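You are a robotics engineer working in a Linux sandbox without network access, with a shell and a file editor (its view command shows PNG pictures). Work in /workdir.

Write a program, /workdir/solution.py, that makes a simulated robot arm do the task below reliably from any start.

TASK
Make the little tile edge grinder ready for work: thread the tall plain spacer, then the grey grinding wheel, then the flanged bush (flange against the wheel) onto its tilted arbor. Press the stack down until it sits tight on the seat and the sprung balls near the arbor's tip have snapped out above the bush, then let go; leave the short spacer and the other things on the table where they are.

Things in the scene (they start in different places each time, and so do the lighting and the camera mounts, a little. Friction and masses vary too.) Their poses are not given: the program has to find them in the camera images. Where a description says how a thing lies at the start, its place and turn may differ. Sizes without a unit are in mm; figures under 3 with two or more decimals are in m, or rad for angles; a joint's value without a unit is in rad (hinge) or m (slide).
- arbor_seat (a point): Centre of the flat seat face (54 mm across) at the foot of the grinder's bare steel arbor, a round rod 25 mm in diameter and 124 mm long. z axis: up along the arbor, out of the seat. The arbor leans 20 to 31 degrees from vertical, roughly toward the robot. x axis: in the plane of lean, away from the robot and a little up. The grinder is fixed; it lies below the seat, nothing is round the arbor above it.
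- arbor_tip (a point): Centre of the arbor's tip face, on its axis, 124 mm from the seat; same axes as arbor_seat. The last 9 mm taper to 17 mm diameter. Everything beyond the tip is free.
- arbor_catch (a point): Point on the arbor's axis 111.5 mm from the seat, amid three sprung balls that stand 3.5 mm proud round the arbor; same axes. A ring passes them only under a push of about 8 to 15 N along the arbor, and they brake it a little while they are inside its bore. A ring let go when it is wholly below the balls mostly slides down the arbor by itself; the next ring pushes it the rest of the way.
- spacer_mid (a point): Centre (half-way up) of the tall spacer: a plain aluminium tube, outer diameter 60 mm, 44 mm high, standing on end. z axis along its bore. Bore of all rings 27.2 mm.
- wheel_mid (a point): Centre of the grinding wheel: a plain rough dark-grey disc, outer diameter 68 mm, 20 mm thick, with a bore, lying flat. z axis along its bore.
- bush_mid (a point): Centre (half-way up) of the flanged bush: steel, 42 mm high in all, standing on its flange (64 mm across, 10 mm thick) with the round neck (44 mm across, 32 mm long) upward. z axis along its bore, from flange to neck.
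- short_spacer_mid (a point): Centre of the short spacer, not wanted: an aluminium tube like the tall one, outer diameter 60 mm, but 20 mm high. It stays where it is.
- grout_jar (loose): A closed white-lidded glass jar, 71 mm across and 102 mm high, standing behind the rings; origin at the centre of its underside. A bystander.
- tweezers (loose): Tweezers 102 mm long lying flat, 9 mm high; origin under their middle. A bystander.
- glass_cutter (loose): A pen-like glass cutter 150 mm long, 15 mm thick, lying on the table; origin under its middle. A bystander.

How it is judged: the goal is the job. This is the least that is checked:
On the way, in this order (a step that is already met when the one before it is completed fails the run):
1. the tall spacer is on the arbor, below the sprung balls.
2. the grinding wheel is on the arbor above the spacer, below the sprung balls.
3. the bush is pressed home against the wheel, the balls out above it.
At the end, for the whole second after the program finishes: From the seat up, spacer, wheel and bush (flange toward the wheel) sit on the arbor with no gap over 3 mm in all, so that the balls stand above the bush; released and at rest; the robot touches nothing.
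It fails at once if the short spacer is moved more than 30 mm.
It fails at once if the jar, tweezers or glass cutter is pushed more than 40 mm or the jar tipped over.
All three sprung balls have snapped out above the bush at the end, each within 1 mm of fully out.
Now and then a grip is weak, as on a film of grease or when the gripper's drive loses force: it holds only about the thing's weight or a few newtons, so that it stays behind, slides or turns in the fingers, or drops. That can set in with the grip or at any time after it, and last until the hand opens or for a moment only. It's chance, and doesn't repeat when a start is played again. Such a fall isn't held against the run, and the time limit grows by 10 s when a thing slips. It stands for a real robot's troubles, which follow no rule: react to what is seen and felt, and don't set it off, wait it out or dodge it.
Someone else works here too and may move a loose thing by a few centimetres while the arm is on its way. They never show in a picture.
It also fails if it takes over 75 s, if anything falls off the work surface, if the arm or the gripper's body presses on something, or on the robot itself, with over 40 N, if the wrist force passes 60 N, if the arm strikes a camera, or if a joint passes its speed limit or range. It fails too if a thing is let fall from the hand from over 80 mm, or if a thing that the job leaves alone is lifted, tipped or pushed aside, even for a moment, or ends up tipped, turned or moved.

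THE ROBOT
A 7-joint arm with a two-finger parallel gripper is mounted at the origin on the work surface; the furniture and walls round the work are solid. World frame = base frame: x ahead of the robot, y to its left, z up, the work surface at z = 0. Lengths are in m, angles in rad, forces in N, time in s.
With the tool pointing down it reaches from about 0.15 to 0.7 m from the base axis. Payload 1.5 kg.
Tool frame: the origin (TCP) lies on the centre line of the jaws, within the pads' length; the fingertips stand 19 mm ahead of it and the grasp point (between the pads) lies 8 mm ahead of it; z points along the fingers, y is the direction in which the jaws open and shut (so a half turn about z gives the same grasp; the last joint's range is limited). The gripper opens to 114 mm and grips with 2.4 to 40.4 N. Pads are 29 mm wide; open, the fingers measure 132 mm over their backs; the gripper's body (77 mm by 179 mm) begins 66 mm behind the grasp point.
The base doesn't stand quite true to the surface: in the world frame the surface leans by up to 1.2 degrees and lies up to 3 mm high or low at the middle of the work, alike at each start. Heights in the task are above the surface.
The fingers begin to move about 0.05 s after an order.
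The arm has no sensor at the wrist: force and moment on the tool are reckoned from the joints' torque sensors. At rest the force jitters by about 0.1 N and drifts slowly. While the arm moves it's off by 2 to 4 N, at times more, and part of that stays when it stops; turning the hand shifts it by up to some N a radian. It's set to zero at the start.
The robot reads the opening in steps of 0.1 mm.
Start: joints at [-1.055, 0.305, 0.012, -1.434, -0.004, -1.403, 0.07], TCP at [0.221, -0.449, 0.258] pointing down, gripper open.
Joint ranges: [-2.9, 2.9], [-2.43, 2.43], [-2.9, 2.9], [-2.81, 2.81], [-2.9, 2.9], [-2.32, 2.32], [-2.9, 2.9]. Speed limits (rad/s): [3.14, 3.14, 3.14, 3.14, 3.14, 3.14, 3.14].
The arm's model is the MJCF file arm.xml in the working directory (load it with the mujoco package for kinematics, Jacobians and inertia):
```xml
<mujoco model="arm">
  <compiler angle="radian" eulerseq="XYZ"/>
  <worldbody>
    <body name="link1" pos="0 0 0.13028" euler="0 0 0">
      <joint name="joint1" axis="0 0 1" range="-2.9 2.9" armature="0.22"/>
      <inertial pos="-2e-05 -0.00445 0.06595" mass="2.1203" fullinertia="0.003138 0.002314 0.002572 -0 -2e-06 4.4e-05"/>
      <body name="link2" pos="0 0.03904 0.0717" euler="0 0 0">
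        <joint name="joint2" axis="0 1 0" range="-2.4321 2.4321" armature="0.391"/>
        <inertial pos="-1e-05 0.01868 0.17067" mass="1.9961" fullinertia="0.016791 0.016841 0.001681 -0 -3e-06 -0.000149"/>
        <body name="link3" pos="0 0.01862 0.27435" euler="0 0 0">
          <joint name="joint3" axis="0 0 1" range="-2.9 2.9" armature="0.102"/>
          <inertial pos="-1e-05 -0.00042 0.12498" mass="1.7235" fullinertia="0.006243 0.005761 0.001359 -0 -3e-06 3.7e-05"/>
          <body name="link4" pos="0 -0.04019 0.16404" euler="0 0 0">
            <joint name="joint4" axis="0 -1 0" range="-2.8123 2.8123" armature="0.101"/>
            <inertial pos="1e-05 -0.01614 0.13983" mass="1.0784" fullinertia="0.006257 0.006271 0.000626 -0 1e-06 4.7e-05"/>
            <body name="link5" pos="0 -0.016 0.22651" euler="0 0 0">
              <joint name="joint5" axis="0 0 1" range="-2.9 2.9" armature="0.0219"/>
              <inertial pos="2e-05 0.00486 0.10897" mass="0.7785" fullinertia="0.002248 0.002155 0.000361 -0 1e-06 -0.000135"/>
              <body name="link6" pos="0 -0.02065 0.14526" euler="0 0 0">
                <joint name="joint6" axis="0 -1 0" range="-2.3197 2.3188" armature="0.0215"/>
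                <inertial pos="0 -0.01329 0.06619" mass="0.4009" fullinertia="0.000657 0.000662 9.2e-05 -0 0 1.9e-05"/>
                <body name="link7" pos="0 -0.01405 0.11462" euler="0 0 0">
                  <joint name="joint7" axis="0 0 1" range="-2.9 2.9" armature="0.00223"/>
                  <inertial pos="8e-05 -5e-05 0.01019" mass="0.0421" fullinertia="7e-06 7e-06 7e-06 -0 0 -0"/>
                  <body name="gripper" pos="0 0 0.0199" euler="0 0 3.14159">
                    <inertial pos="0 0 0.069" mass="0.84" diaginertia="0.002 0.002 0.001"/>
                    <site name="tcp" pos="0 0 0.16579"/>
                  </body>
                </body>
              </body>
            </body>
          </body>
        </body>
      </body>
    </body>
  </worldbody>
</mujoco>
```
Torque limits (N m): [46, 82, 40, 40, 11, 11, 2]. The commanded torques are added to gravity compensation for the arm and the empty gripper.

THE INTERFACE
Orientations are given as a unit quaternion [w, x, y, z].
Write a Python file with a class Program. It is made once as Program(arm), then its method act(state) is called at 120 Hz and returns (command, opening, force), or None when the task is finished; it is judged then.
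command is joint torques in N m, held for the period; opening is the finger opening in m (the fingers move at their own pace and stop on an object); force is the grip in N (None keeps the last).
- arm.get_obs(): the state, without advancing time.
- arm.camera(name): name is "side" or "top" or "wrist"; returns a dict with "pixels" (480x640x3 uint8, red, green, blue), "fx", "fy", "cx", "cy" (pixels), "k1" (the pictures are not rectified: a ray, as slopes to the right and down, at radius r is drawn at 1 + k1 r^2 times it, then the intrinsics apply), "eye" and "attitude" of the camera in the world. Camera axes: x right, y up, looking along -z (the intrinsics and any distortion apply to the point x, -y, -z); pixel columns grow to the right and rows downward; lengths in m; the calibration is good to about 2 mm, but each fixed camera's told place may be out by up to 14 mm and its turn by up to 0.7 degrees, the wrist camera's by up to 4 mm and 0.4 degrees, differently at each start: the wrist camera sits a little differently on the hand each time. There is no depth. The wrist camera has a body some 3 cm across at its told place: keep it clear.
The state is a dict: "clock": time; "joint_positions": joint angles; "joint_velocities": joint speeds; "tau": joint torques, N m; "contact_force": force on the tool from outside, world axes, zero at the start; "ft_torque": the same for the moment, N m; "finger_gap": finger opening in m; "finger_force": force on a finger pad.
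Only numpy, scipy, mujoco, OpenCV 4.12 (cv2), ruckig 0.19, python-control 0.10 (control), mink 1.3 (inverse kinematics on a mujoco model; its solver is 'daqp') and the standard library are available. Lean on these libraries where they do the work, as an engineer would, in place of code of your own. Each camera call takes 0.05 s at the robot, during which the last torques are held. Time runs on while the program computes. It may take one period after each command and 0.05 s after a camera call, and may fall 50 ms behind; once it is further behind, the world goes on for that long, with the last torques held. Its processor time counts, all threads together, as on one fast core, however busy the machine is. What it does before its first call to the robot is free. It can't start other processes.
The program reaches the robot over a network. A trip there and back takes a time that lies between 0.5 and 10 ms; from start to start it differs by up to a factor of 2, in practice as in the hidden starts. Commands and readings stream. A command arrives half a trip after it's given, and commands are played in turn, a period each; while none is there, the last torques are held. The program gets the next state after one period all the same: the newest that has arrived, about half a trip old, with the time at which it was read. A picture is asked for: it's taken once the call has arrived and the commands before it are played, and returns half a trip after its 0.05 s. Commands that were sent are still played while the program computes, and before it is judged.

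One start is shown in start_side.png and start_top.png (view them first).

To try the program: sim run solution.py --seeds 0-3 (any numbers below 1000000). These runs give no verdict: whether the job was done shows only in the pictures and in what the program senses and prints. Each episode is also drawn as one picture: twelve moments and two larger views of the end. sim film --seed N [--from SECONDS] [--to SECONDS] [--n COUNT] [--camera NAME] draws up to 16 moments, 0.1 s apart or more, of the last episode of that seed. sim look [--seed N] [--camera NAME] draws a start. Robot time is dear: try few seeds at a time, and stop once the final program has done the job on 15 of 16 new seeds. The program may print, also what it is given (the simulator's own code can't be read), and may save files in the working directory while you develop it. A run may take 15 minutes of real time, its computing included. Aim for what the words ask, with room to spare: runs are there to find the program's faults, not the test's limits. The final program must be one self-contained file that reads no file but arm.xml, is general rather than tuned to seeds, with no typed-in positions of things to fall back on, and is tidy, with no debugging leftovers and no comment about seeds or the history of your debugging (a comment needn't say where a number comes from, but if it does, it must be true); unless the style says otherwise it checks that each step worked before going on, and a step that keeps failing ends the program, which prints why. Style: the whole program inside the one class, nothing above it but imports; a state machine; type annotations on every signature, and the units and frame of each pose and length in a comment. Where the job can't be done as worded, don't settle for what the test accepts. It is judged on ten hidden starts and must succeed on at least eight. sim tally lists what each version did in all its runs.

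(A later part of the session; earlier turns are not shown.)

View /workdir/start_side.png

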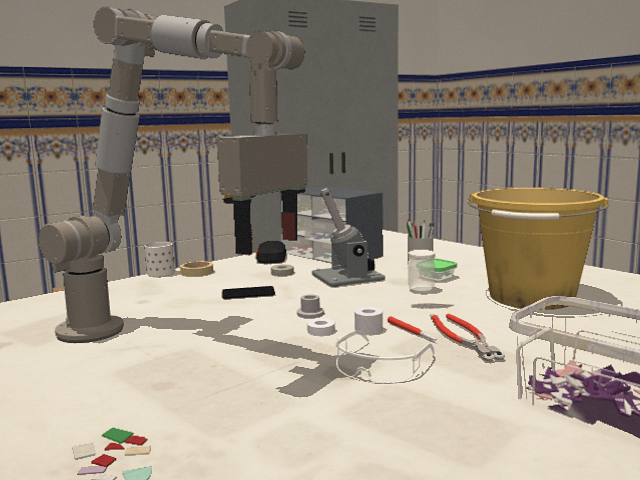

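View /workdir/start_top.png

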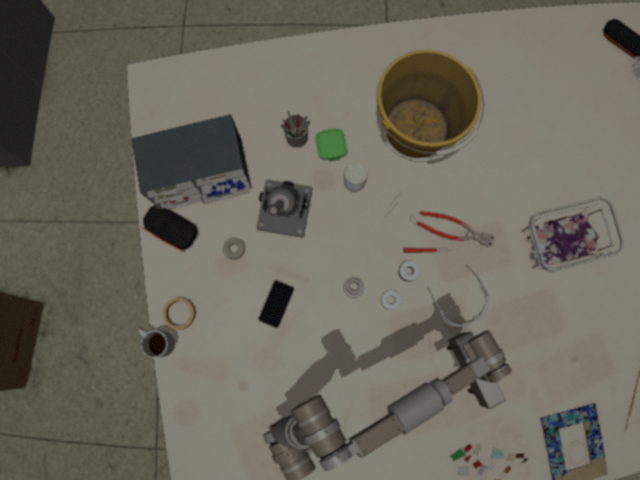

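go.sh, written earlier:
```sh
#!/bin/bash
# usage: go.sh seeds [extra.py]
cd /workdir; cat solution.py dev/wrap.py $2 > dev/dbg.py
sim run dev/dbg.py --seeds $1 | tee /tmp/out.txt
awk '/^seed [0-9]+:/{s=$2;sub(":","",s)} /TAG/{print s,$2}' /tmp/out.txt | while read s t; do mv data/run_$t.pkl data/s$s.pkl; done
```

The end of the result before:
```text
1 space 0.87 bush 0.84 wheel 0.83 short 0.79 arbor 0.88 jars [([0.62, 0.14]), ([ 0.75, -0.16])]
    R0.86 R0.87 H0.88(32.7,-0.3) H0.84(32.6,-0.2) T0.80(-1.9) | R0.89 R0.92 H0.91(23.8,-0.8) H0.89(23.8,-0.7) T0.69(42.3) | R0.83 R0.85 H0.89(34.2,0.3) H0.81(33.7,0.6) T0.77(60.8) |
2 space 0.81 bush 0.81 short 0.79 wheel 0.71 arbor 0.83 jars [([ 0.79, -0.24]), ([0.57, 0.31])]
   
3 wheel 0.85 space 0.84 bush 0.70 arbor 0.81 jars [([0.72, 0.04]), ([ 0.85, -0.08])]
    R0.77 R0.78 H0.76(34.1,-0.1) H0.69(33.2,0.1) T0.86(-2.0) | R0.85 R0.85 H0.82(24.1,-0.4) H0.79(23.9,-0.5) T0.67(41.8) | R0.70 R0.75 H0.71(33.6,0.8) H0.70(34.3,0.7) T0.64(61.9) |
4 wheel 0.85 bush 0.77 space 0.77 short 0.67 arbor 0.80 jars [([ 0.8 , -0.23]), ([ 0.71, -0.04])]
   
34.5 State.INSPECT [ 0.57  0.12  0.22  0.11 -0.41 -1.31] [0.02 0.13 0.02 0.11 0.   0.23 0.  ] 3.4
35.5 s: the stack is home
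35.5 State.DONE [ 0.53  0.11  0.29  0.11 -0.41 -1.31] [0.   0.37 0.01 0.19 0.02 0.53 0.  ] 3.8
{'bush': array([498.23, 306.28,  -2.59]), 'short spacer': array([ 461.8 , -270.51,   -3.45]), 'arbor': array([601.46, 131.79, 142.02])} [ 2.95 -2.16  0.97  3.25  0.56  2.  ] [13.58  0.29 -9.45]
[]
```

```bash
cd /workdir; PYTHONPATH=dev:$PYTHONPATH python - <<'E'
from ed import *
between('''    def _find_jars(''','''    def _refind(''','''    def _find_jars(self, view: View) -> list[NDArray]:
        """Centres (m, world) of pale discs like the jar's lid behind the rings; all are avoided."""
        rings = np.mean([self.things[kind].foot for kind in self.STACK], axis=0)  # m, world
        plane = self._plane(rings + [0.2, 0.0, self.JAR_HEIGHT], self.UP, 0.2, 0.5, 0.002)
        grey = self._sample(view.image, self._project(view, plane)).min(axis=2)
        pale = cv2.blur(grey, (21, 21)) > 0.8 * np.percentile(grey, 75)
        score = self._circles([view], plane, [self.JAR_RADIUS - self.CHAMFER]) * pale
        return self._peaks(score * (score > 0.25), plane, 2, 0.06)

''')
rep("self._find_jars(views)","self._find_jars(views[1])")
save()
E
sed -i 's/_find_jars(V\[1:\])/_find_jars(V[2])/' dev/ev.py
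export OMP_NUM_THREADS=1 OPENBLAS_NUM_THREADS=1; python dev/ev.py 1 2 3 4 | grep jars; dev/go.sh 2,4,6,11
```

```text
1 space 0.87 bush 0.84 wheel 0.83 short 0.79 arbor 0.88 jars [([ 0.75, -0.17]), ([ 0.61, -0.1 ])]
2 space 0.81 bush 0.81 short 0.79 wheel 0.71 arbor 0.83 jars [([ 0.8 , -0.24]), ([ 0.73, -0.21])]
3 wheel 0.85 space 0.84 bush 0.70 arbor 0.81 jars [([ 0.72, -0.21]), ([ 0.67, -0.19])]
4 wheel 0.85 bush 0.77 space 0.77 short 0.67 arbor 0.80 jars [([ 0.8 , -0.23]), ([ 0.53, -0.23])]
seed 2: ran (40.93 s, 1.29 s of it while the program computed)
  peaks (forces smoothed over 0.04 s; joint_speed as a share of its limit): {'wrist_N': 27.73, 'joint_speed': 0.58}; upsets: ['spacer was moved 19 mm at 8.8 s']
  printed:
    TAG 9137102964
    jars [[0.8, -0.24], [0.72, -0.2]] survey {'spacer': 0.84, 'wheel': 0.82, 'bush': 0.82, 'short spacer': 0.79, 'arbor': 0.84}
    mount [-0.3 -2.9 -1.1  1.  -2.  -4.4] table [10.7 -1.3 -7. ] seat [704.9 -32.5 142.4] lean 27.4 az -11.2
     refind spacer True [17.6 -8.8  0.3] 0.90; refind spacer True [-0.2  0.2 -0. ] 0.86;
     held [ 0.8  0.1 32.3] d [ 0.2 -0.5 -0.9] [0.2 0. ] 0.87;
     held [ 1.1  0.1 32.3] d [ 0.2 -0.   0. ] [0. 0.] 0.83; pushed: held foot 41.8 tips 55.0; threaded -2.4 [-0.7  0.7 -0.5] 0.79
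     refind wheel True [0.1 0.5 0.1] 0.88; refind wheel True [ 0.2 -0.1  0. ] 0.92;
     held [-0.4  0.1 23.9] d [ 0.  -0.8 -0.4] [-0.7 -0. ] 0.94;
     held [-0.2  0.  25.1] d [ 0.2 -0.   1.2] [-0.7  0. ] 0.89; pushed: held foot 48.9 tips 54.9; threaded 42.4 [-0.8  0.2 -0.4] 0.77
     refind bush True [1.  0.1 0. ] 0.81; refind bush True [0. 0. 0.] 0.79;
     held [ 0.5 -0.  32.7] d [-0.2 -0.7 -0.5] [0.5 0. ] 0.91;
     held [ 0.5 -0.  32.6] d [ 0.1  0.  -0.1] [0.3 0. ] 0.86; pushed: held foot 63.6 tips 77.2; threaded 61.5 [-0.9  0.8 -0.6] 0.77
    39.6 s: the stack is home
    SURVE@0.0 CALIB@4.2 APPRO@7.5 GRASP@9.4 LIFT@11.5 CARRY@12.1 THREA@13.8 INSPE@16.8 APPRO@18.1 GRASP@20.3 LIFT@22.2 CARRY@22.8 THREA@25.2 INSPE@28.0 APPRO@29.4 GRASP@31.2 LIFT@33.1 CARRY@33.7 THREA@35.6 INSPE@38.4 DONE@39.6
seed 4: ran (52.43 s, 3.86 s of it while the program computed)
  peaks (forces smoothed over 0.04 s; joint_speed as a share of its limit): {'wrist_N': 26.29, 'joint_speed': 0.76}
  printed:
    TAG 9137312572
    jars [[0.8, -0.24]] survey {'wheel': 0.84, 'bush': 0.78, 'spacer': 0.72, 'short spacer': 0.61, 'arbor': 0.6}
    7.5 s: the views of the arbor disagree; going to SURVEY
    mount [ 0.2  0.5 -1.7  1.8  0.   4.4] table [0. 0. 0.] seat [680.4 -39.6 136.2] lean 22.0 az -12.9
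    12.0 s: the arbor was not found; going to SURVEY
    jars [[0.8, -0.24]] survey {'wheel': 0.84, 'bush': 0.78, 'spacer': 0.74, 'arbor': 0.85}
    mount [ 0.2  0.7 -1.9  1.9  0.2  3.9] table [ 0.4 -4.7 -2.9] seat [690.9 -40.6 141.4] lean 27.4 az -10.9
     refind spacer True [ 0.2 -0.2  0. ] 0.79; refind spacer True [-0. -0.  0.] 0.81;
     held [-0.5 -0.1 33.5] d [-0.1 -0.9  0.3] [0.2 0. ] 0.89;
     held [-0.4  0.1 32.8] d [ 0.1  0.2 -0.7] [ 0.4 -0. ] 0.86; pushed: held foot 41.2 tips 55.0; threaded -0.9 [-0.9  0.1 -0.5] 0.81
     refind wheel True [ 0.  -0.3 -0.1] 0.90; refind wheel True [-0. -0.  0.] 0.93;
     held [ 0.7  0.  23.4] d [ 0.3 -0.5 -0.7] [-0.5  0. ] 0.93;
     held [ 0.9 -0.  23.1] d [ 0.3 -0.  -0.4] [-0.5  0. ] 0.87; pushed: held foot 50.9 tips 54.9; threaded 42.5 [-0.9 -0.3 -0.4] 0.81
     refind bush True [ 0.  -1.   0.1] 0.82; refind bush True [-0.  0. -0.] 0.85;
     held [ 1.1 -0.  32.1] d [ 0.1 -0.5 -1. ] [0.9 0. ] 0.94;
     held [ 1.4 -0.1 31.3] d [ 0.3 -0.1 -0.8] [ 1.3 -0. ] 0.93; pushed: held foot 62.7 tips 75.0; threaded 61.3 [-0.9  0.  -0.4] 0.84
    51.1 s: the stack is home
    SURVE@0.0 CALIB@4.1 SURVE@7.5 CALIB@16.4 APPRO@19.8 GRASP@21.8 LIFT@23.9 CARRY@24.5 THREA@26.4 INSPE@29.2 APPRO@30.6 GRASP@32.2 LIFT@34.1 CARRY@34.8 THREA@36.4 INSPE@39.2 APPRO@40.5 GRASP@42.5 LIFT@44.4 CARRY@45.0 THREA@47.0 INSPE@49.8 DONE@51.1
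seed 6: ran (41.41 s, 1.26 s of it while the program computed)
  peaks (forces smoothed over 0.04 s; joint_speed as a share of its limit): {'wrist_N': 24.62, 'joint_speed': 0.67}
  printed:
    TAG 9137207909
    jars [[0.78, -0.18]] survey {'bush': 0.8, 'wheel': 0.76, 'spacer': 0.69, 'short spacer': 0.58, 'arbor': 0.82}
    mount [-1.2 -1.4  3.8  3.   1.5  2.1] table [ 5.5 -0.3 -4.8] seat [707.7  28.6 139.9] lean 31.2 az -6.6
     refind spacer True [0.1 0.1 0.3] 0.82; refind spacer True [0.1 0.  0. ] 0.80;
     held [ 0.4  0.1 32.6] d [ 0.1 -0.4 -0.7] [0.1 0. ] 0.83;
     held [ 0.5  0.1 32.4] d [ 0.  -0.  -0.2] [ 0.2 -0. ] 0.83; pushed: held foot 41.6 tips 55.0; threaded -1.9 [-1.1  0.2 -0.7] 0.87
     refind wheel True [-0.  -0.4  0.1] 0.81; refind wheel True [-0.  0. -0.] 0.87;
     held [-0.2 -0.  24.5] d [ 0.  -0.7  0.3] [-0.6  0. ] 0.92;
     held [-0.   0.2 24. ] d [ 0.2  0.2 -0.6] [-0.4 -0. ] 0.80; pushed: held foot 49.6 tips 54.5; threaded 42.2 [-1.   0.2 -0.6] 0.80
     refind bush True [-0.2  0.3 -0.1] 0.88; refind bush True [-0.  0. -0.] 0.89;
     held [ 0.1  0.2 34.2] d [-0.6 -0.4  1.1] [0. 0.] 0.91;
     held [ 0.1  0.2 34.2] d [-0.  0. -0.] [ 0. -0.] 0.82; pushed: held foot 63.6 tips 78.8; threaded 61.8 [-1.   0.4 -0.7] 0.86
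    40.1 s: the stack is home
    SURVE@0.0 CALIB@4.1 APPRO@7.4 GRASP@9.6 LIFT@11.6 CARRY@12.3 THREA@14.0 INSPE@16.9 APPRO@18.2 GRASP@20.5 LIFT@22.4 CARRY@23.1 THREA@25.6 INSPE@28.4 APPRO@29.7 GRASP@31.6 LIFT@33.5 CARRY@34.1 THREA@36.1 INSPE@38.9 DONE@40.1
seed 11: ran (40.88 s, 1.34 s of it while the program computed)
  peaks (forces smoothed over 0.04 s; joint_speed as a share of its limit): {'wrist_N': 24.84, 'joint_speed': 0.58}
  printed:
    TAG 9137223976
    jars [[0.79, -0.26], [0.55, -0.05]] survey {'spacer': 0.83, 'bush': 0.83, 'short spacer': 0.78, 'wheel': 0.67, 'arbor': 0.74}
    mount [-0.2 -3.3 -1.2  2.1 -5.7 -2.6] table [ 5.5 -1.7 -5.8] seat [543.9 -45.8 141.6] lean 23.1 az -11.1
     refind spacer True [-0.3  0.2  0.5] 0.82; refind spacer True [-0.1  0.2 -0. ] 0.88;
     held [-0.1  0.  32. ] d [ 0.3 -0.5 -1.2] [ 0.5 -0. ] 0.88;
     held [ 0.2  0.1 32.2] d [0.3 0.  0.2] [ 0.1 -0. ] 0.81; pushed: held foot 41.7 tips 54.9; threaded -2.3 [-1.   0.5 -0.5] 0.80
     refind wheel True [-0.5  0.4 -0.1] 0.80; refind wheel True [0.1 0.1 0. ] 0.84;
     held [ 1.3 -0.  24.1] d [ 0.8 -0.5  0. ] [-1.1  0. ] 0.83;
     held [ 1.2 -0.1 24.3] d [-0.2 -0.   0.2] [-0.6  0. ] 0.88; pushed: held foot 49.7 tips 55.0; threaded 42.8 [-0.8  0.  -0.3] 0.73
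     refind bush True [-0.4 -0.3 -0.5] 0.80; refind bush True [ 0.1 -0.   0. ] 0.86;
     held [ 0.2  0.  32.7] d [-0.2 -0.7 -0.5] [0.6 0. ] 0.89;
     held [ 0.3 -0.  32.6] d [ 0.1 -0.1 -0.1] [ 0.9 -0. ] 0.89; pushed: held foot 64.0 tips 77.6; threaded 61.1 [-1.   1.  -0.5] 0.79
    39.6 s: the stack is home
    SURVE@0.0 CALIB@4.2 APPRO@7.4 GRASP@9.6 LIFT@11.7 CARRY@12.3 THREA@14.5 INSPE@17.4 APPRO@18.8 GRASP@20.7 LIFT@22.7 CARRY@23.3 THREA@25.3 INSPE@28.0 APPRO@29.4 GRASP@31.2 LIFT@33.1 CARRY@33.7 THREA@35.5 INSPE@38.3 DONE@39.6
seed 2 drawn, picture: /workdir/pics/film_12_2.png
seed 4 drawn, picture: /workdir/pics/film_12_4.png
seed 6 drawn, picture: /workdir/pics/film_12_6.png
seed 11 drawn, picture: /workdir/pics/film_12_11.png
4 run
```

```bash
cd /workdir; cat > dev/ar.py <<'E'
import sys;sys.path.insert(0,'dev')
from rep import *
class D(Program):
    def _fit(s,v,b,*a,**k):
        r=super()._fit(v,b,*a,**k)
        if b[0].kind=='arbor':print('  ',b[0].foot*1e3,r[0].foot*1e3,r[0].axis,[round(s._match([x],r[0]),2) for x in v])
        return r
p=D(None);P,L=load(4);T=[]
for i,c in enumerate(P):
  if c['name']=='top':
    V=[view(p,c) for c in P[i:i+4]];sp=p._grinder_spots(V[0]);print(sp);r=p._find_arbor(V[1:],sp[:1]);T+=[draw(p,v,r.values()) for v in V]
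tile(T[:6],3)
E
python dev/ar.py
```

View /tmp/m.png

```text
[array([ 0.69, -0.04,  0.05]), array([0.39, 0.06, 0.05]), array([0.6 , 0.37, 0.05])]
   [675.95 -43.13 147.69] [675.71 -44.18 147.81] [-0.35  0.18  0.92] [0.35, 0.33, 0.23]
   [679.57 -39.08 137.27] [680.99 -38.67 135.16] [-0.36  0.11  0.92] [0.54, 0.71, 0.54]
[array([ 0.48, -0.05,  0.05]), array([0.61, 0.37, 0.05]), array([0.77, 0.21, 0.05])]
   [487.69 -96.62 132.19] [488.56 -97.59 130.96] [-0.3   0.05  0.95] [0.03, 0.39, 0.13]
   [485.87 -94.67 143.23] [485.3  -93.75 144.15] [-0.24  0.26  0.93] [0.01, 0.58, 0.09]
   [417.01 -14.53 122.69] [416.42 -13.74 123.28] [-0.47 -0.31  0.83] [0.21, 0.0, 0.21]
   [482.25 -40.84 138.62] [482.39 -40.68 140.33] [-0.29 -0.04  0.96] [0.01, 0.09, 0.25]
   [484.06 -46.78 131.79] [485.94 -47.56 127.76] [-0.3   0.13  0.95] [0.01, 0.09, 0.26]
   [427.88 -18.25 123.98] [426.68 -18.76 125.2 ] [-0.5  -0.19  0.85] [0.22, 0.0, 0.1]
[array([ 0.7 , -0.04,  0.05]), array([0.61, 0.37, 0.05]), array([0.77, 0.21, 0.05])]
   [673.28 -37.31 145.56] [673.99 -37.8  143.31] [-0.36  0.1   0.93] [0.21, 0.65, 0.21]
   [687.76 -39.11 144.42] [690.93 -40.68 141.38] [-0.45  0.11  0.89] [0.87, 0.9, 0.79]
```

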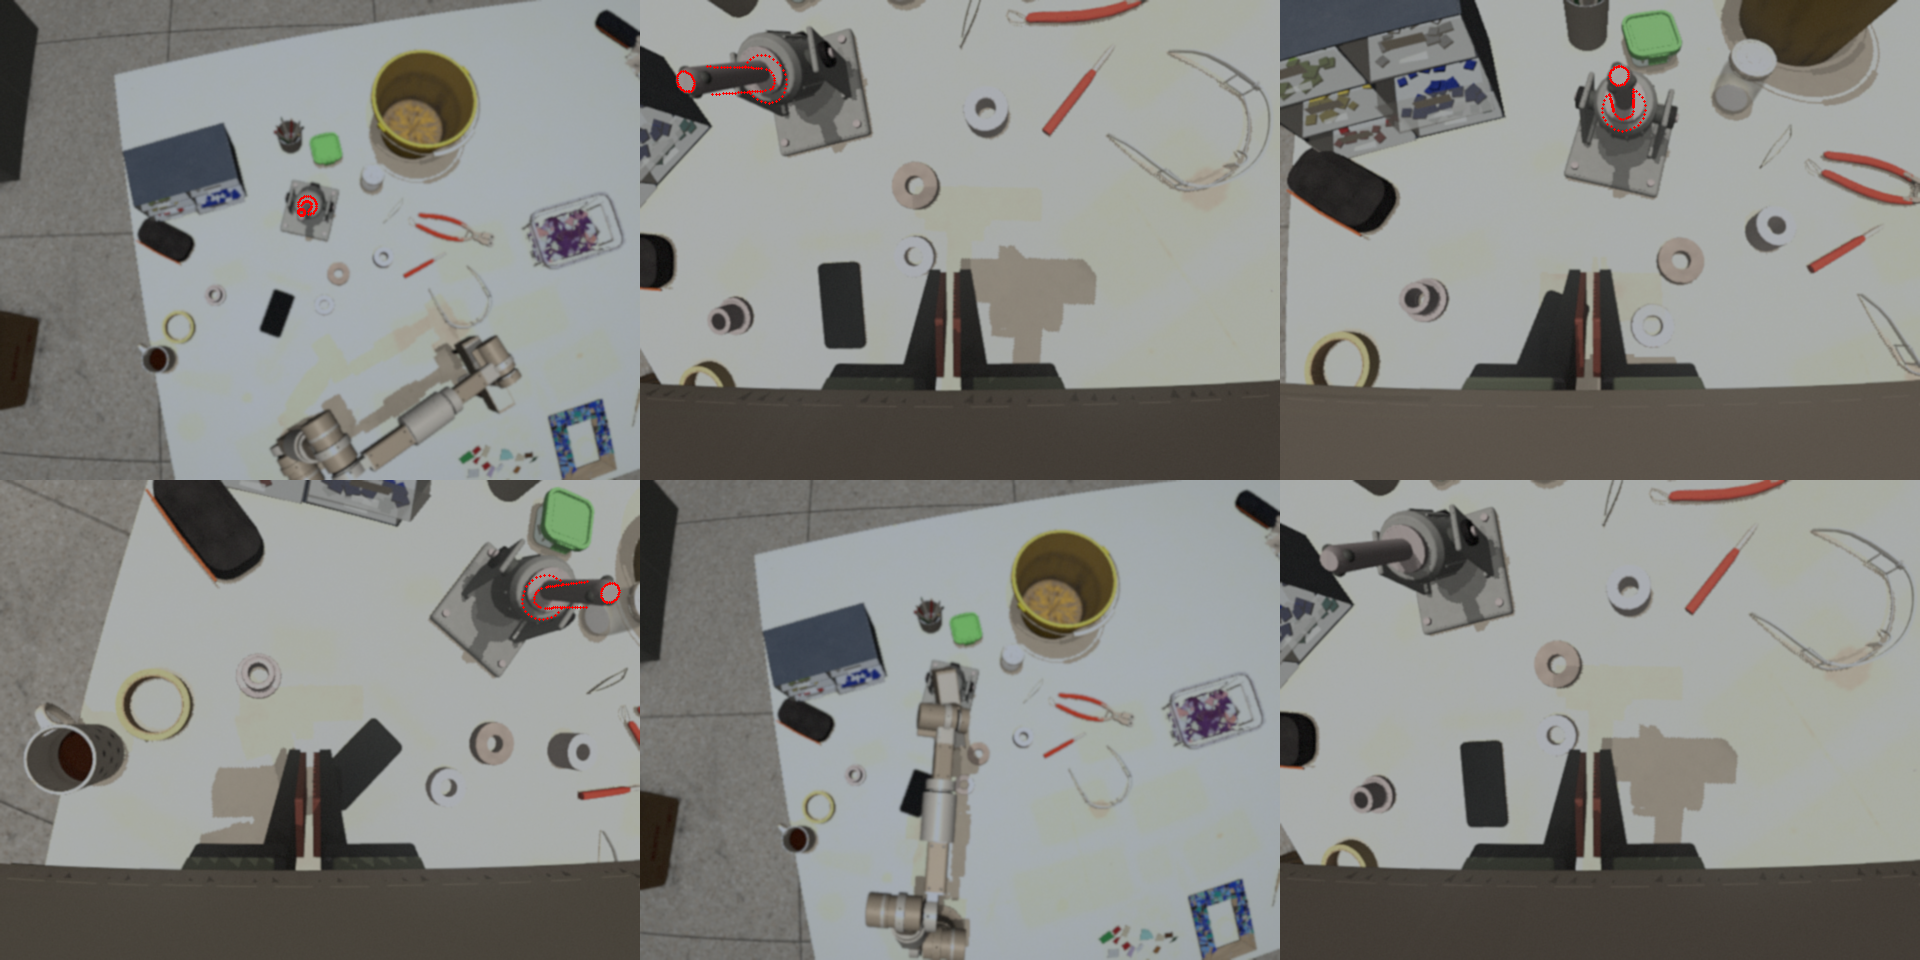

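```bash
cd /workdir; PYTHONPATH=dev:$PYTHONPATH python - <<'E'
from ed import *
between('''    def _find_arbor(''','''    def _find_standing(''','''    @staticmethod
    def _leaning(lean: NDArray | float, heading: NDArray | float) -> NDArray:
        """Unit vectors (world) that lean (rad) from the vertical, away from heading (rad)."""
        return np.stack([-np.sin(lean) * np.cos(heading), -np.sin(lean) * np.sin(heading),
                         np.cos(lean)], axis=-1)

    def _swing_arbor(self, views: Sequence[View], pivot: NDArray, level: float) -> Body:
        """The best-fitting arbor that has about the point pivot (m, world) at a level (m)."""
        axes = self._leaning(*np.meshgrid(np.arange(0.3, 0.6, 0.015),
                                          self._heading(pivot) + np.arange(-0.6, 0.6, 0.035)))
        guess = self._best(views, self.Body("arbor", pivot - level * axes, axes))
        return self._fit(views, [guess])[0]

    def _find_arbor(self, views: Sequence[View]) -> dict[str, Body]:
        """Seeks the rims of the tip and the seat above each spot, then the rod between them."""
        found, best = {}, self.MATCH
        # Level, radius and range of world z of the tip's and the seat's rim, m.
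        rims = ((self.TIP_LEVEL, 0.0085, 0.2, 0.31), (0.0, 0.0265, 0.09, 0.2))
        for spot, (level, radius, low, high) in product(self.grinder_spots, rims):
            typical = self._leaning(0.44, self._heading(spot))
            centre = (spot + level * typical)[:2]  # m, world
            planes = np.array([self._plane(np.append(centre, z), typical, 0.09, 0.09, 0.002)
                               for z in np.arange(low, high, 0.004)])
            scores = np.array([self._circles(views, plane, [radius]) for plane in planes])
            for pivot in self._peaks(scores, planes, 4, 0.008):
                arbor = self._swing_arbor(views, pivot, level)
                other = self.TIP_LEVEL - level  # m
                arbor = self._swing_arbor(views, arbor.foot + other * arbor.axis, other)
                if (match := self._match(views, arbor)) > best:
                    found, best = {"arbor": arbor}, match
                if best > self.SURE_MATCH:
                    return found
        return found

''')
rep("from typing import","from itertools import product\nfrom typing import")
rep('''must lie on edges
''','''must lie on edges
    SURE_MATCH = 0.72  # share at which no better fit is sought
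''')
rep('''        spots = self._grinder_spots((yield from self._look("top")))
''','''        if not self.grinder_spots:
            self.grinder_spots = self._find_grinder((yield from self._look("top")))
''')
rep("def _grinder_spots","def _find_grinder")
rep("self._find_arbor(views, spots)","self._find_arbor(views)")
rep('''        self.jars: list[NDArray] = []  # centres of jar-like lids, m, world
''','''        self.grinder_spots: list[NDArray] = []  # where the grinder may be, m, world
        self.jar: NDArray | None = None  # centre of its lid, m, world
''')
rep("self.jars = self._find_jars(views[1])","self.jar = self._find_jar(views[1])")
rep('''        discs += [(lid, self.JAR_RADIUS) for lid in self.jars]
''','''        if self.jar is not None:
            discs.append((self.jar, self.JAR_RADIUS))
''')
between('''    def _find_jars(''','''        rings = np.mean''','''    def _find_jar(self, view: View) -> NDArray | None:
        """Centre (m, world) of the jar's lid, a pale disc behind the rings."""
''')
rep("return self._peaks(score * (score > 0.25), plane, 2, 0.06)","return self._peaks(score, plane, 1, 0.0)[0] if score.max() > 0.25 else None")
rep('''        fitted = self._fit(views, list(''','''        self.things["arbor"] = self._swing_arbor(views, tip.foot, self.TIP_LEVEL)
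        fitted = self._fit(views, list(''')
save()
E
sed -i "s/np.array(s.jars).reshape(-1,3)\[:,:2\].round(2).tolist()/s.jar is not None and s.jar[:2]*1e3/" dev/wrap.py
sed -i "s/f.update(p._find_arbor(V\[1:\],p._grinder_spots(V\[0\])))/p.grinder_spots=p._find_grinder(V[0]);f.update(p._find_arbor(V[1:]))/; s/\[j\[:2\] for j in p._find_jars(V\[2\])\]/p._find_jar(V[2])/" dev/ev.py; sed -i 's/p.jars/p.jar/' dev/dry.py
export OMP_NUM_THREADS=1 OPENBLAS_NUM_THREADS=1; python dev/ev.py 1 2 3 4 6 11 | grep jars
cat > dev/injC.py <<'E'
    done=set();weak=False
    def inject(s,r,st):
        if s.state.name=='THREAD' and s.yielding and s.ring not in s.done and s._level(s.tcp+s.tool@s.held.foot)<.121: s.done.add(s.ring);s.weak=True
        if r[1]>s._grip_width(): s.weak=False
        return (r[0],r[1],2.4 if s.weak else r[2])
E
dev/go.sh 5 dev/injC.py
```

```text
1 space 0.87 bush 0.84 wheel 0.83 short 0.79 arbor 0.88 jars [ 0.75 -0.17  0.1 ]
2 space 0.84 wheel 0.82 bush 0.82 short 0.79 arbor 0.84 jars [ 0.8  -0.24  0.1 ]
3 wheel 0.85 space 0.84 bush 0.70 arbor 0.81 jars [ 0.72 -0.21  0.1 ]
4 wheel 0.84 bush 0.78 space 0.72 short 0.61 arbor 0.83 jars [ 0.8  -0.24  0.1 ]
6 bush 0.80 wheel 0.76 space 0.69 short 0.58 arbor 0.81 jars [ 0.78 -0.18  0.11]
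11 space 0.83 bush 0.83 short 0.78 wheel 0.67 arbor 0.74 jars [ 0.79 -0.26  0.11]
seed 5: ran (57.72 s, 2.12 s of it while the program computed)
  peaks (forces smoothed over 0.04 s; joint_speed as a share of its limit): {'wrist_N': 13.26, 'joint_speed': 0.77}
  printed:
    TAG 9484163625
    jars [ 795.7 -219. ] survey {'wheel': 0.84, 'bush': 0.79, 'spacer': 0.71, 'short spacer': 0.65, 'arbor': 0.86}
    mount [-0.9  2.6 -0.1  1.2  0.2 -3.3] table [12.8  0.3 -9.3] seat [629.6  10.1 143.3] lean 22.1 az -8.2
     refind spacer True [ 0.6 -0.3  0. ] 0.82; refind spacer True [-0.1 -0.1 -0. ] 0.85;
     held [-0.4  0.1 32.3] d [ 0.4  0.5 -0.9] [0. 0.] 0.84;
     held [-0.9  0.3 32.6] d [-0.5  0.2  0.3] [0.1 0. ] 0.83; pushed: held foot 40.9 tips 54.5; threaded 95.2 [-0.5  3.8 -0.4] 0.69
    18.5 s: the spacer is not below the balls; going to PRESS
     pushed: held foot 41.4 tips 55.0; threaded -1.9 [-1.  -0.3 -0.4] 0.81
     refind wheel True [ 0.1  0.3 -0.2] 0.85; refind wheel True [0.1 0.1 0. ] 0.87;
     held [ 0.3  0.3 23. ] d [ 0.5  1.  -0.9] [-0.9 -0. ] 0.88;
     held [ 0.3  0.1 22.5] d [ 0.  -0.1 -0.5] [-1.1  0. ] 0.89; pushed: held foot 51.3 tips 54.8; threaded None
    35.4 s: the wheel is not on the arbor; going to SEARCH
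    41.3 s: the wheel is not standing on the table; going to INSPECT
     threaded None
    42.4 s: the wheel is not on the arbor; going to SEARCH
    48.3 s: the wheel is not standing on the table; going to INSPECT
     threaded None
    49.4 s: the wheel is not on the arbor; going to SEARCH
    55.3 s: the wheel is not standing on the table; going to INSPECT
     threaded None
    56.4 s: giving up: the wheel is not on the arbor
    SURVE@0.0 CALIB@4.1 APPRO@7.7 GRASP@9.8 LIFT@11.8 CARRY@12.5 THREA@14.2 INSPE@17.1 PRESS@18.5 INSPE@22.0 APPRO@23.5 GRASP@26.9 LIFT@28.8 CARRY@29.5 THREA@31.4 INSPE@34.0 SEARC@35.4 INSPE@41.3 SEARC@42.4 INSPE@48.3 SEARC@49.4 INSPE@55.3 FAILE@56.4
seed 5 drawn, picture: /workdir/pics/film_13_5.png
1 run
```

```bash
cd /workdir; python dev/show.py 5 [10,15,16] "(13,36)"; sim film --seed 5 --from 33.4 --to 36.6 --n 12 --camera wrist
```

View /tmp/m.png

View /tmp/m2.png

```text
picture: /workdir/pics/part_0_5.png
```

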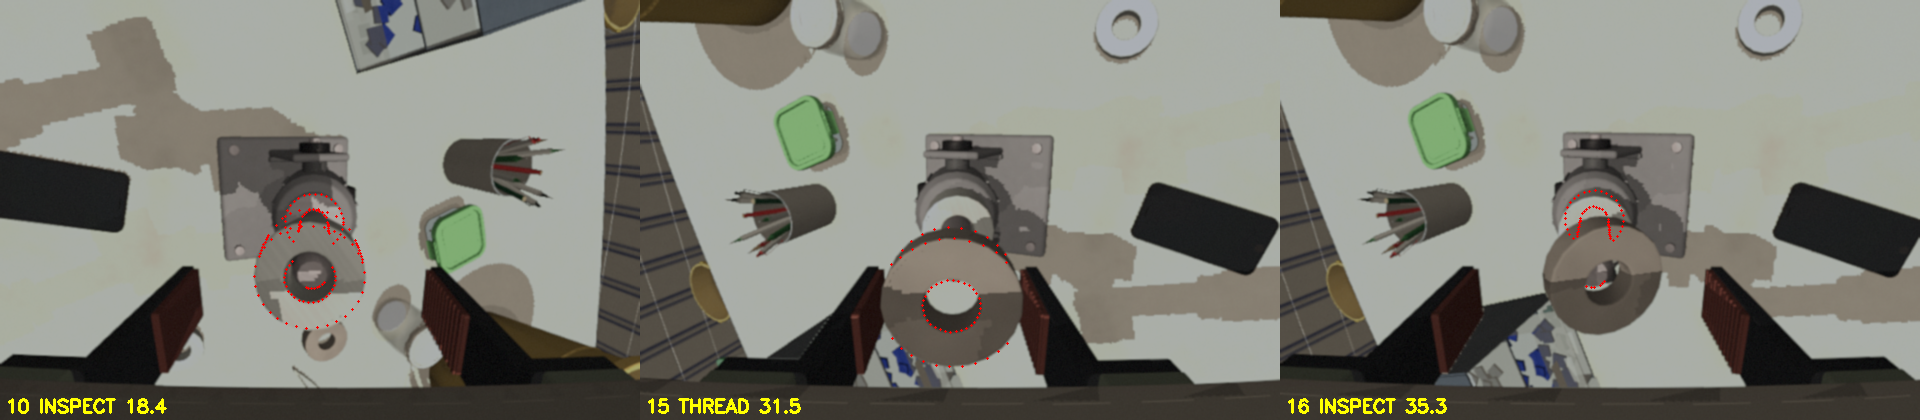

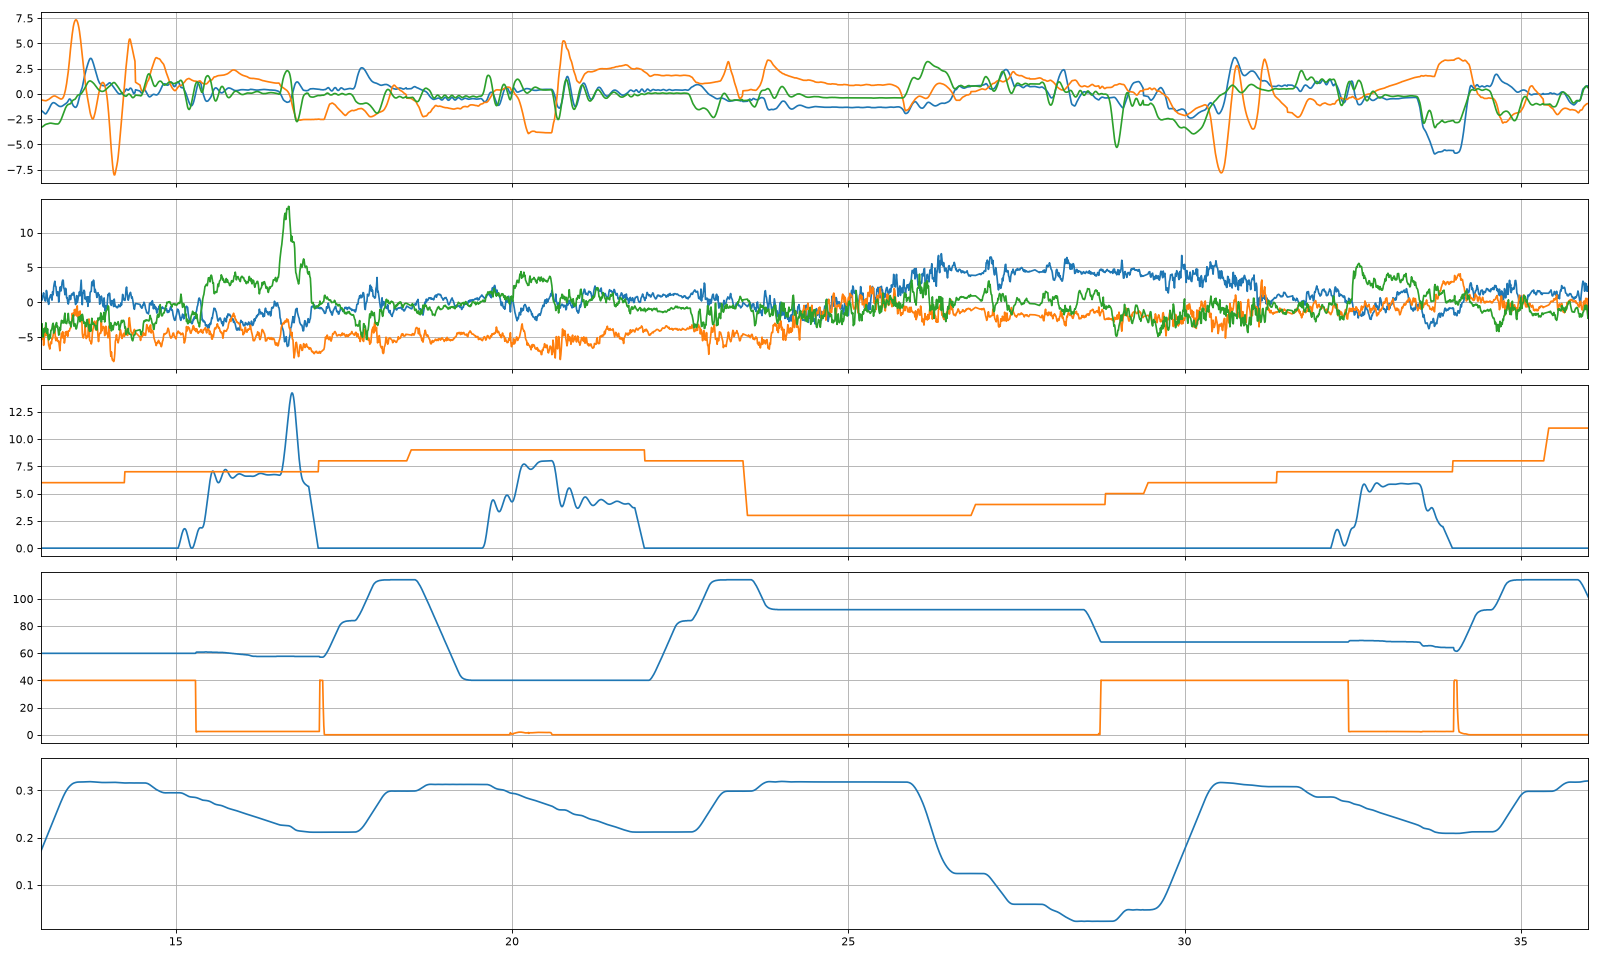

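```bash
cd /workdir; PYTHONPATH=dev:$PYTHONPATH python - <<'E'
from ed import *
import ed
ed.s=ed.s[:ed.s.index("    def _find_threaded(")]+'''    def _find_threaded(self, view: View) -> Body | None:
        """The ring in work (m, world) if it is on the rod, or perched askew on the balls."""
        arbor, home = self.things["arbor"], self.HOME_LEVEL[self.ring]
        rod = self._outline(view, arbor, 32)[0][0]  # m, world
        self._hide(view, rod[(rod - arbor.foot) @ arbor.axis > min(home + self._height(), 0.09)])
        uphill = self._unit(self.UP - arbor.axis[2] * arbor.axis)
        hanging = arbor.foot - 0.001 * uphill  # m, world: a loose bore rests on top of the rod
        levels = np.arange(home - 0.006, self.TIP_LEVEL, 0.001)[:, None]  # m
        guesses = self.Body(self.ring, hanging + levels * arbor.axis, arbor.axis)
        rings = self._fit([view], [self._best([view], guesses)])
        if self._match([view], rings[0]) < self.SURE_MATCH:
            slopes = np.arange(-0.48, 0.49, 0.08)
            up, aside, levels = (a[..., None] for a in np.meshgrid(
                slopes, slopes, self.BALL_LEVEL + np.arange(-0.02, 0.012, 0.003)))
            axes = self._unit(arbor.axis + up * uphill + aside * np.cross(arbor.axis, uphill))
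            guesses = self.Body(self.ring, hanging + levels * arbor.axis, axes)
            rings += self._fit([view], [self._best([view], guesses)], self.ANY_WAY, (8, 6, 4, 2.5, 1.5))
        ring = max(rings, key=lambda ring: self._match([view], ring))
        return ring if self._match([view], ring) > 0.9 * self.MATCH else None
'''
rep('''        free = np.diag([0.01] * 3 + [0.1] * 3)
''','')
rep("else free[:6","else self.ANY_WAY[:6")
rep('''is sought
''','''is sought
    ANY_WAY = np.diag([0.01] * 3 + [0.1] * 3)  # likely shifts (m) and turns (rad) in a fit, world
''')
rep('''        yield from self._move(self._on_axis(self.TIP_LEVEL + 0.06, self._thread_yaw()))
        return self._retry(self.State.INSPECT, f"the {self.ring} is not standing on the table")''','''        return self._retry(self.State.PRESS, f"the {self.ring} is not standing on the table")''')
rep('"""Looks over the whole work area, and on the arbor, for a lost ring."""','"""Looks over the work area for a lost ring; failing that, it may hang on the arbor."""')
rep("self._on_axis(self.TIP_LEVEL + 0.04, yaw), speed=0.2)","self._on_axis(self.TIP_LEVEL + self._height() + 0.008, yaw))")
rep('''        hover = self._grasp_pose(yaw, 0.10)
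''','''        if self._room(yaw) < 0:
            return self._retry(self.State.SEARCH, f"the hand cannot get at the {self.ring}")
        hover = self._grasp_pose(yaw, 0.10)
''')
between('''    def _crowding(''','''    # ---------------------------------------------------------------- motion''','''    def _beside_hand(self, points: NDArray, yaws: NDArray | float) -> tuple[NDArray, NDArray]:
        """Tool x and |y| (m) of points (m, world), a row for the grasp at each yaw (rad)."""
        x, y, _ = (points - self.things[self.ring].foot).T
        yaws = np.atleast_1d(yaws)[:, None]
        return x * np.cos(yaws) + y * np.sin(yaws), abs(x * np.sin(yaws) - y * np.cos(yaws))

    def _room(self, yaws: NDArray | float) -> NDArray:
        """Gap (m) from the gripper's body and camera to tall things, for grasps at yaws (rad)."""
        arbor = self.things["arbor"]
        # Tall things as discs: centre (m, world) and radius (m). The first is the motor.
        discs = [(arbor.foot + level * arbor.axis, radius)
                 for level, radius in ((-0.04, 0.075), (0.0, 0.045), (0.064, 0.035), (0.124, 0.016))]
        if self.jar is not None:
            discs.append((self.jar, self.JAR_RADIUS))
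        x, y = self._beside_hand(np.array([centre for centre, _ in discs]), yaws)
        to_body = np.hypot(np.maximum(abs(x) - 0.039, 0), np.maximum(y - 0.09, 0))  # m
        to_camera = np.hypot(x - 0.08, y) - 0.02  # m
        return (np.minimum(to_body, to_camera) - [radius for _, radius in discs]).min(axis=1)

    def _crowding(self, view: View, yaws: NDArray | float) -> NDArray:
        """For grasps at yaws (rad): 0 with ample room for body and fingers, over 1 when tight."""
        x, y = self._beside_hand(self._clutter(view), yaws)
        pad = self._grip_width() / 2 + self.FINGER_ROOM  # the open finger's, m, tool y
        under = (abs(x) < 0.02) & (y > pad - 0.003) & (y < pad + 0.018)
        return np.maximum(2 - self._room(yaws) / 0.02, 0) ** 2 + np.minimum(under.sum(axis=1) / 20, 2.5)

''')
rep("self._grip_width() + 0.024  # m","self._grip_width() + 2 * self.FINGER_ROOM")
rep("self._grip_width() + 0.024)","self._grip_width() + 2 * self.FINGER_ROOM)")
rep('''    GRIP_FORCE =''','''    FINGER_ROOM = 0.012  # m between each open pad and the ring
    GRIP_FORCE =''')
save()
E
export OMP_NUM_THREADS=1 OPENBLAS_NUM_THREADS=1; python dev/ev.py 1 3 5 11 | grep -v jars
cat > dev/neg.py <<'E'
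import sys;sys.path.insert(0,'dev')
from rep import *
# false-positive check: ask for the next ring in pictures where it is not there
p=Program(None);p.MATCH=0.0
for s in sys.argv[1:]:
    P,L=load(s);o=''
    for c in P:
        if c['state']=='INSPECT' and c['ring']!='bush':
            v=view(p,c);p.ring=p.STACK[p.STACK.index(p.ring)+1];r=p._find_threaded(v);o+=f" T{p._match([v],r):.2f}({p._level(r.foot)*1e3:.0f})"
    print(s,o)
E
python dev/neg.py 1 2 3 4 5 6 11
cat > dev/injB.py <<'E'
    done=set();weak=False;t0=0
    def inject(s,r,st):
        n=s.state.name
        if s.ring not in s.done and ((s.ring=='spacer' and n=='CARRY' and s.tcp[2]>.075) or (s.ring=='wheel' and n=='LIFT') or (s.ring=='bush' and n=='CARRY' and s.tcp[2]>.25)): s.done.add(s.ring);s.weak=True;s.t0=st['clock']
        if r[1]>s._grip_width(): s.weak=False
        if s.weak and s.ring!='bush': return (r[0],s._grip_width()+.003 if st['clock']-s.t0<(.15 if s.ring=='spacer' else .45) else r[1],r[2])
        return (r[0],r[1],2.4 if s.weak else r[2])
E
dev/go.sh 6 dev/injC.py; dev/go.sh 12 dev/injB.py
```

```text
    R0.86 R0.87 H0.88(32.7,-0.3) H0.84(32.6,-0.2) T0.80(-1.9) | R0.89 R0.92 H0.91(23.8,-0.8) H0.89(23.8,-0.7) T0.69(42.3) | R0.83 R0.85 H0.89(34.2,0.3) H0.81(33.7,0.6) T0.77(60.8) |
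    R0.77 R0.78 H0.76(34.1,-0.1) H0.69(33.2,0.1) T0.86(-2.0) | R0.85 R0.85 H0.82(24.1,-0.4) H0.79(23.9,-0.5) T0.67(41.8) | R0.70 R0.75 H0.71(33.6,0.8) H0.70(34.3,0.7) T0.64(61.9) |
    R0.82 R0.85 H0.84(32.3,0.0) H0.83(32.6,0.1) T0.86(97.1) | T0.81(-1.9) | R0.85 R0.87 H0.88(23.0,-0.9) H0.89(22.5,-1.1) T0.81(113.0) | T0.80(113.1) | T0.78(112.8) | T0.78(112.9) |
    R0.82 R0.88 H0.88(32.0,0.5) H0.81(32.2,0.1) T0.80(-2.3) | R0.80 R0.84 H0.83(24.1,-1.1) H0.88(24.3,-0.6) T0.73(42.8) | R0.80 R0.86 H0.89(32.7,0.6) H0.89(32.6,0.9) T0.79(61.1) |
1  T0.49(25) T0.28(67)
2  T0.23(47) T0.39(71)
3  T0.31(34) T0.27(67)
4  T0.28(40) T0.37(81)
5  T0.68(105) T0.26(108) T0.36(123) T0.35(123) T0.37(123) T0.28(112)
6  T0.22(40) T0.40(65)
11  T0.28(32) T0.35(65)
seed 6: ran (65.8 s, 2.08 s of it while the program computed)
  peaks (forces smoothed over 0.04 s; joint_speed as a share of its limit): {'wrist_N': 30.65, 'joint_speed': 0.76}
  printed:
    TAG 9724999444
    jars [ 775.5 -181.8] survey {'bush': 0.8, 'wheel': 0.76, 'spacer': 0.69, 'short spacer': 0.58, 'arbor': 0.81}
    mount [-1.1 -1.4  3.7  3.   1.4  2. ] table [ 5.5 -0.2 -4.7] seat [707.7  28.6 140. ] lean 31.2 az -6.6
     refind spacer True [0.  0.1 0.4] 0.82; refind spacer True [0.1 0.1 0. ] 0.80;
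     held [ 0.3  0.2 32.6] d [ 0.1 -0.5 -0.7] [ 0.1 -0. ] 0.87;
     held [ 0.5  0.1 32.5] d [ 0.1 -0.1 -0. ] [-0.  0.] 0.84; pushed: held foot 40.9 tips 54.4; threaded 98.3 [0.4 0.7 0.2] 0.88
    18.0 s: the spacer is not below the balls; going to PRESS
     pushed: held foot 41.6 tips 55.1; threaded -1.5 [-1.2  0.2 -0.7] 0.84
     refind wheel True [ 0.  -0.4  0.1] 0.83; refind wheel True [-0.1  0.  -0. ] 0.87;
     held [-0.1 -0.2 24.3] d [ 0.3 -0.8  0.1] [-0.7 -0. ] 0.92;
     held [-0.2  0.2 23.9] d [-0.1  0.4 -0.4] [-0.4  0. ] 0.77; pushed: held foot 55.5 tips 60.4; threaded None
    35.1 s: the wheel is not on the arbor; going to SEARCH
    39.3 s: the wheel is not standing on the table; going to PRESS
     pushed: held foot 53.9 tips 58.9; threaded None
    44.9 s: the wheel is not on the arbor; going to SEARCH
    49.1 s: the wheel is not standing on the table; going to PRESS
     pushed: held foot 53.9 tips 58.9; threaded None
    54.7 s: the wheel is not on the arbor; going to SEARCH
    59.0 s: the wheel is not standing on the table; going to PRESS
     pushed: held foot 53.9 tips 58.9; threaded None
    64.5 s: giving up: the wheel is not on the arbor
    SURVE@0.0 CALIB@4.1 APPRO@7.4 GRASP@9.5 LIFT@11.6 CARRY@12.2 THREA@13.8 INSPE@16.6 PRESS@18.0 INSPE@21.7 APPRO@23.2 GRASP@25.5 LIFT@27.4 CARRY@28.0 THREA@30.6 INSPE@33.6 SEARC@35.1 PRESS@39.3 INSPE@43.3 SEARC@44.9 PRESS@49.1 INSPE@53.1 SEARC@54.7 PRESS@59.0 INSPE@62.9 FAILE@64.5
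seed 6 drawn, picture: /workdir/pics/film_14_6.png
1 run
seed 12: ran (50.97 s, 2.76 s of it while the program computed)
  peaks (forces smoothed over 0.04 s; joint_speed as a share of its limit): {'wrist_N': 4.43, 'joint_speed': 0.78}
  printed:
    TAG 9856971401
    jars [ 765.6 -213.6] survey {'wheel': 0.84, 'short spacer': 0.81, 'spacer': 0.8, 'bush': 0.74, 'arbor': 0.76}
    mount [-0.1 -0.3  3.2  0.6  3.5 -1.4] table [11.4 -1.  -7.5] seat [618.  -10.  142.1] lean 24.9 az -9.8
     refind spacer True [0.8 0.1 0.2] 0.81; refind spacer True [ 0.  -0.1  0. ] 0.83;
     held [ 0.   0.2 32.6] d [ 0.2  0.4 -0.6] [0.1 0. ] 0.88;13.2 s: the spacer dropped; going to SEARCH
    17.5 s: the spacer is not standing on the table; going to PRESS
     pushed: held foot 41.4 tips 54.9; threaded None
    23.8 s: the spacer is not on the arbor; going to SEARCH
    28.1 s: the spacer is not standing on the table; going to PRESS
     pushed: held foot 41.4 tips 54.9; threaded None
    34.3 s: the spacer is not on the arbor; going to SEARCH
    38.7 s: the spacer is not standing on the table; going to PRESS
     pushed: held foot 41.4 tips 54.9; threaded None
    44.9 s: the spacer is not on the arbor; going to SEARCH
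    49.3 s: giving up: the spacer is not standing on the table
    SURVE@0.0 CALIB@4.1 APPRO@7.7 GRASP@9.8 LIFT@11.9 CARRY@12.5 SEARC@13.2 PRESS@17.5 INSPE@22.2 SEARC@23.8 PRESS@28.1 INSPE@32.8 SEARC@34.3 PRESS@38.7 INSPE@43.4 SEARC@44.9 FAILE@49.3
seed 12 drawn, picture: /workdir/pics/film_15_12.png
1 run
```

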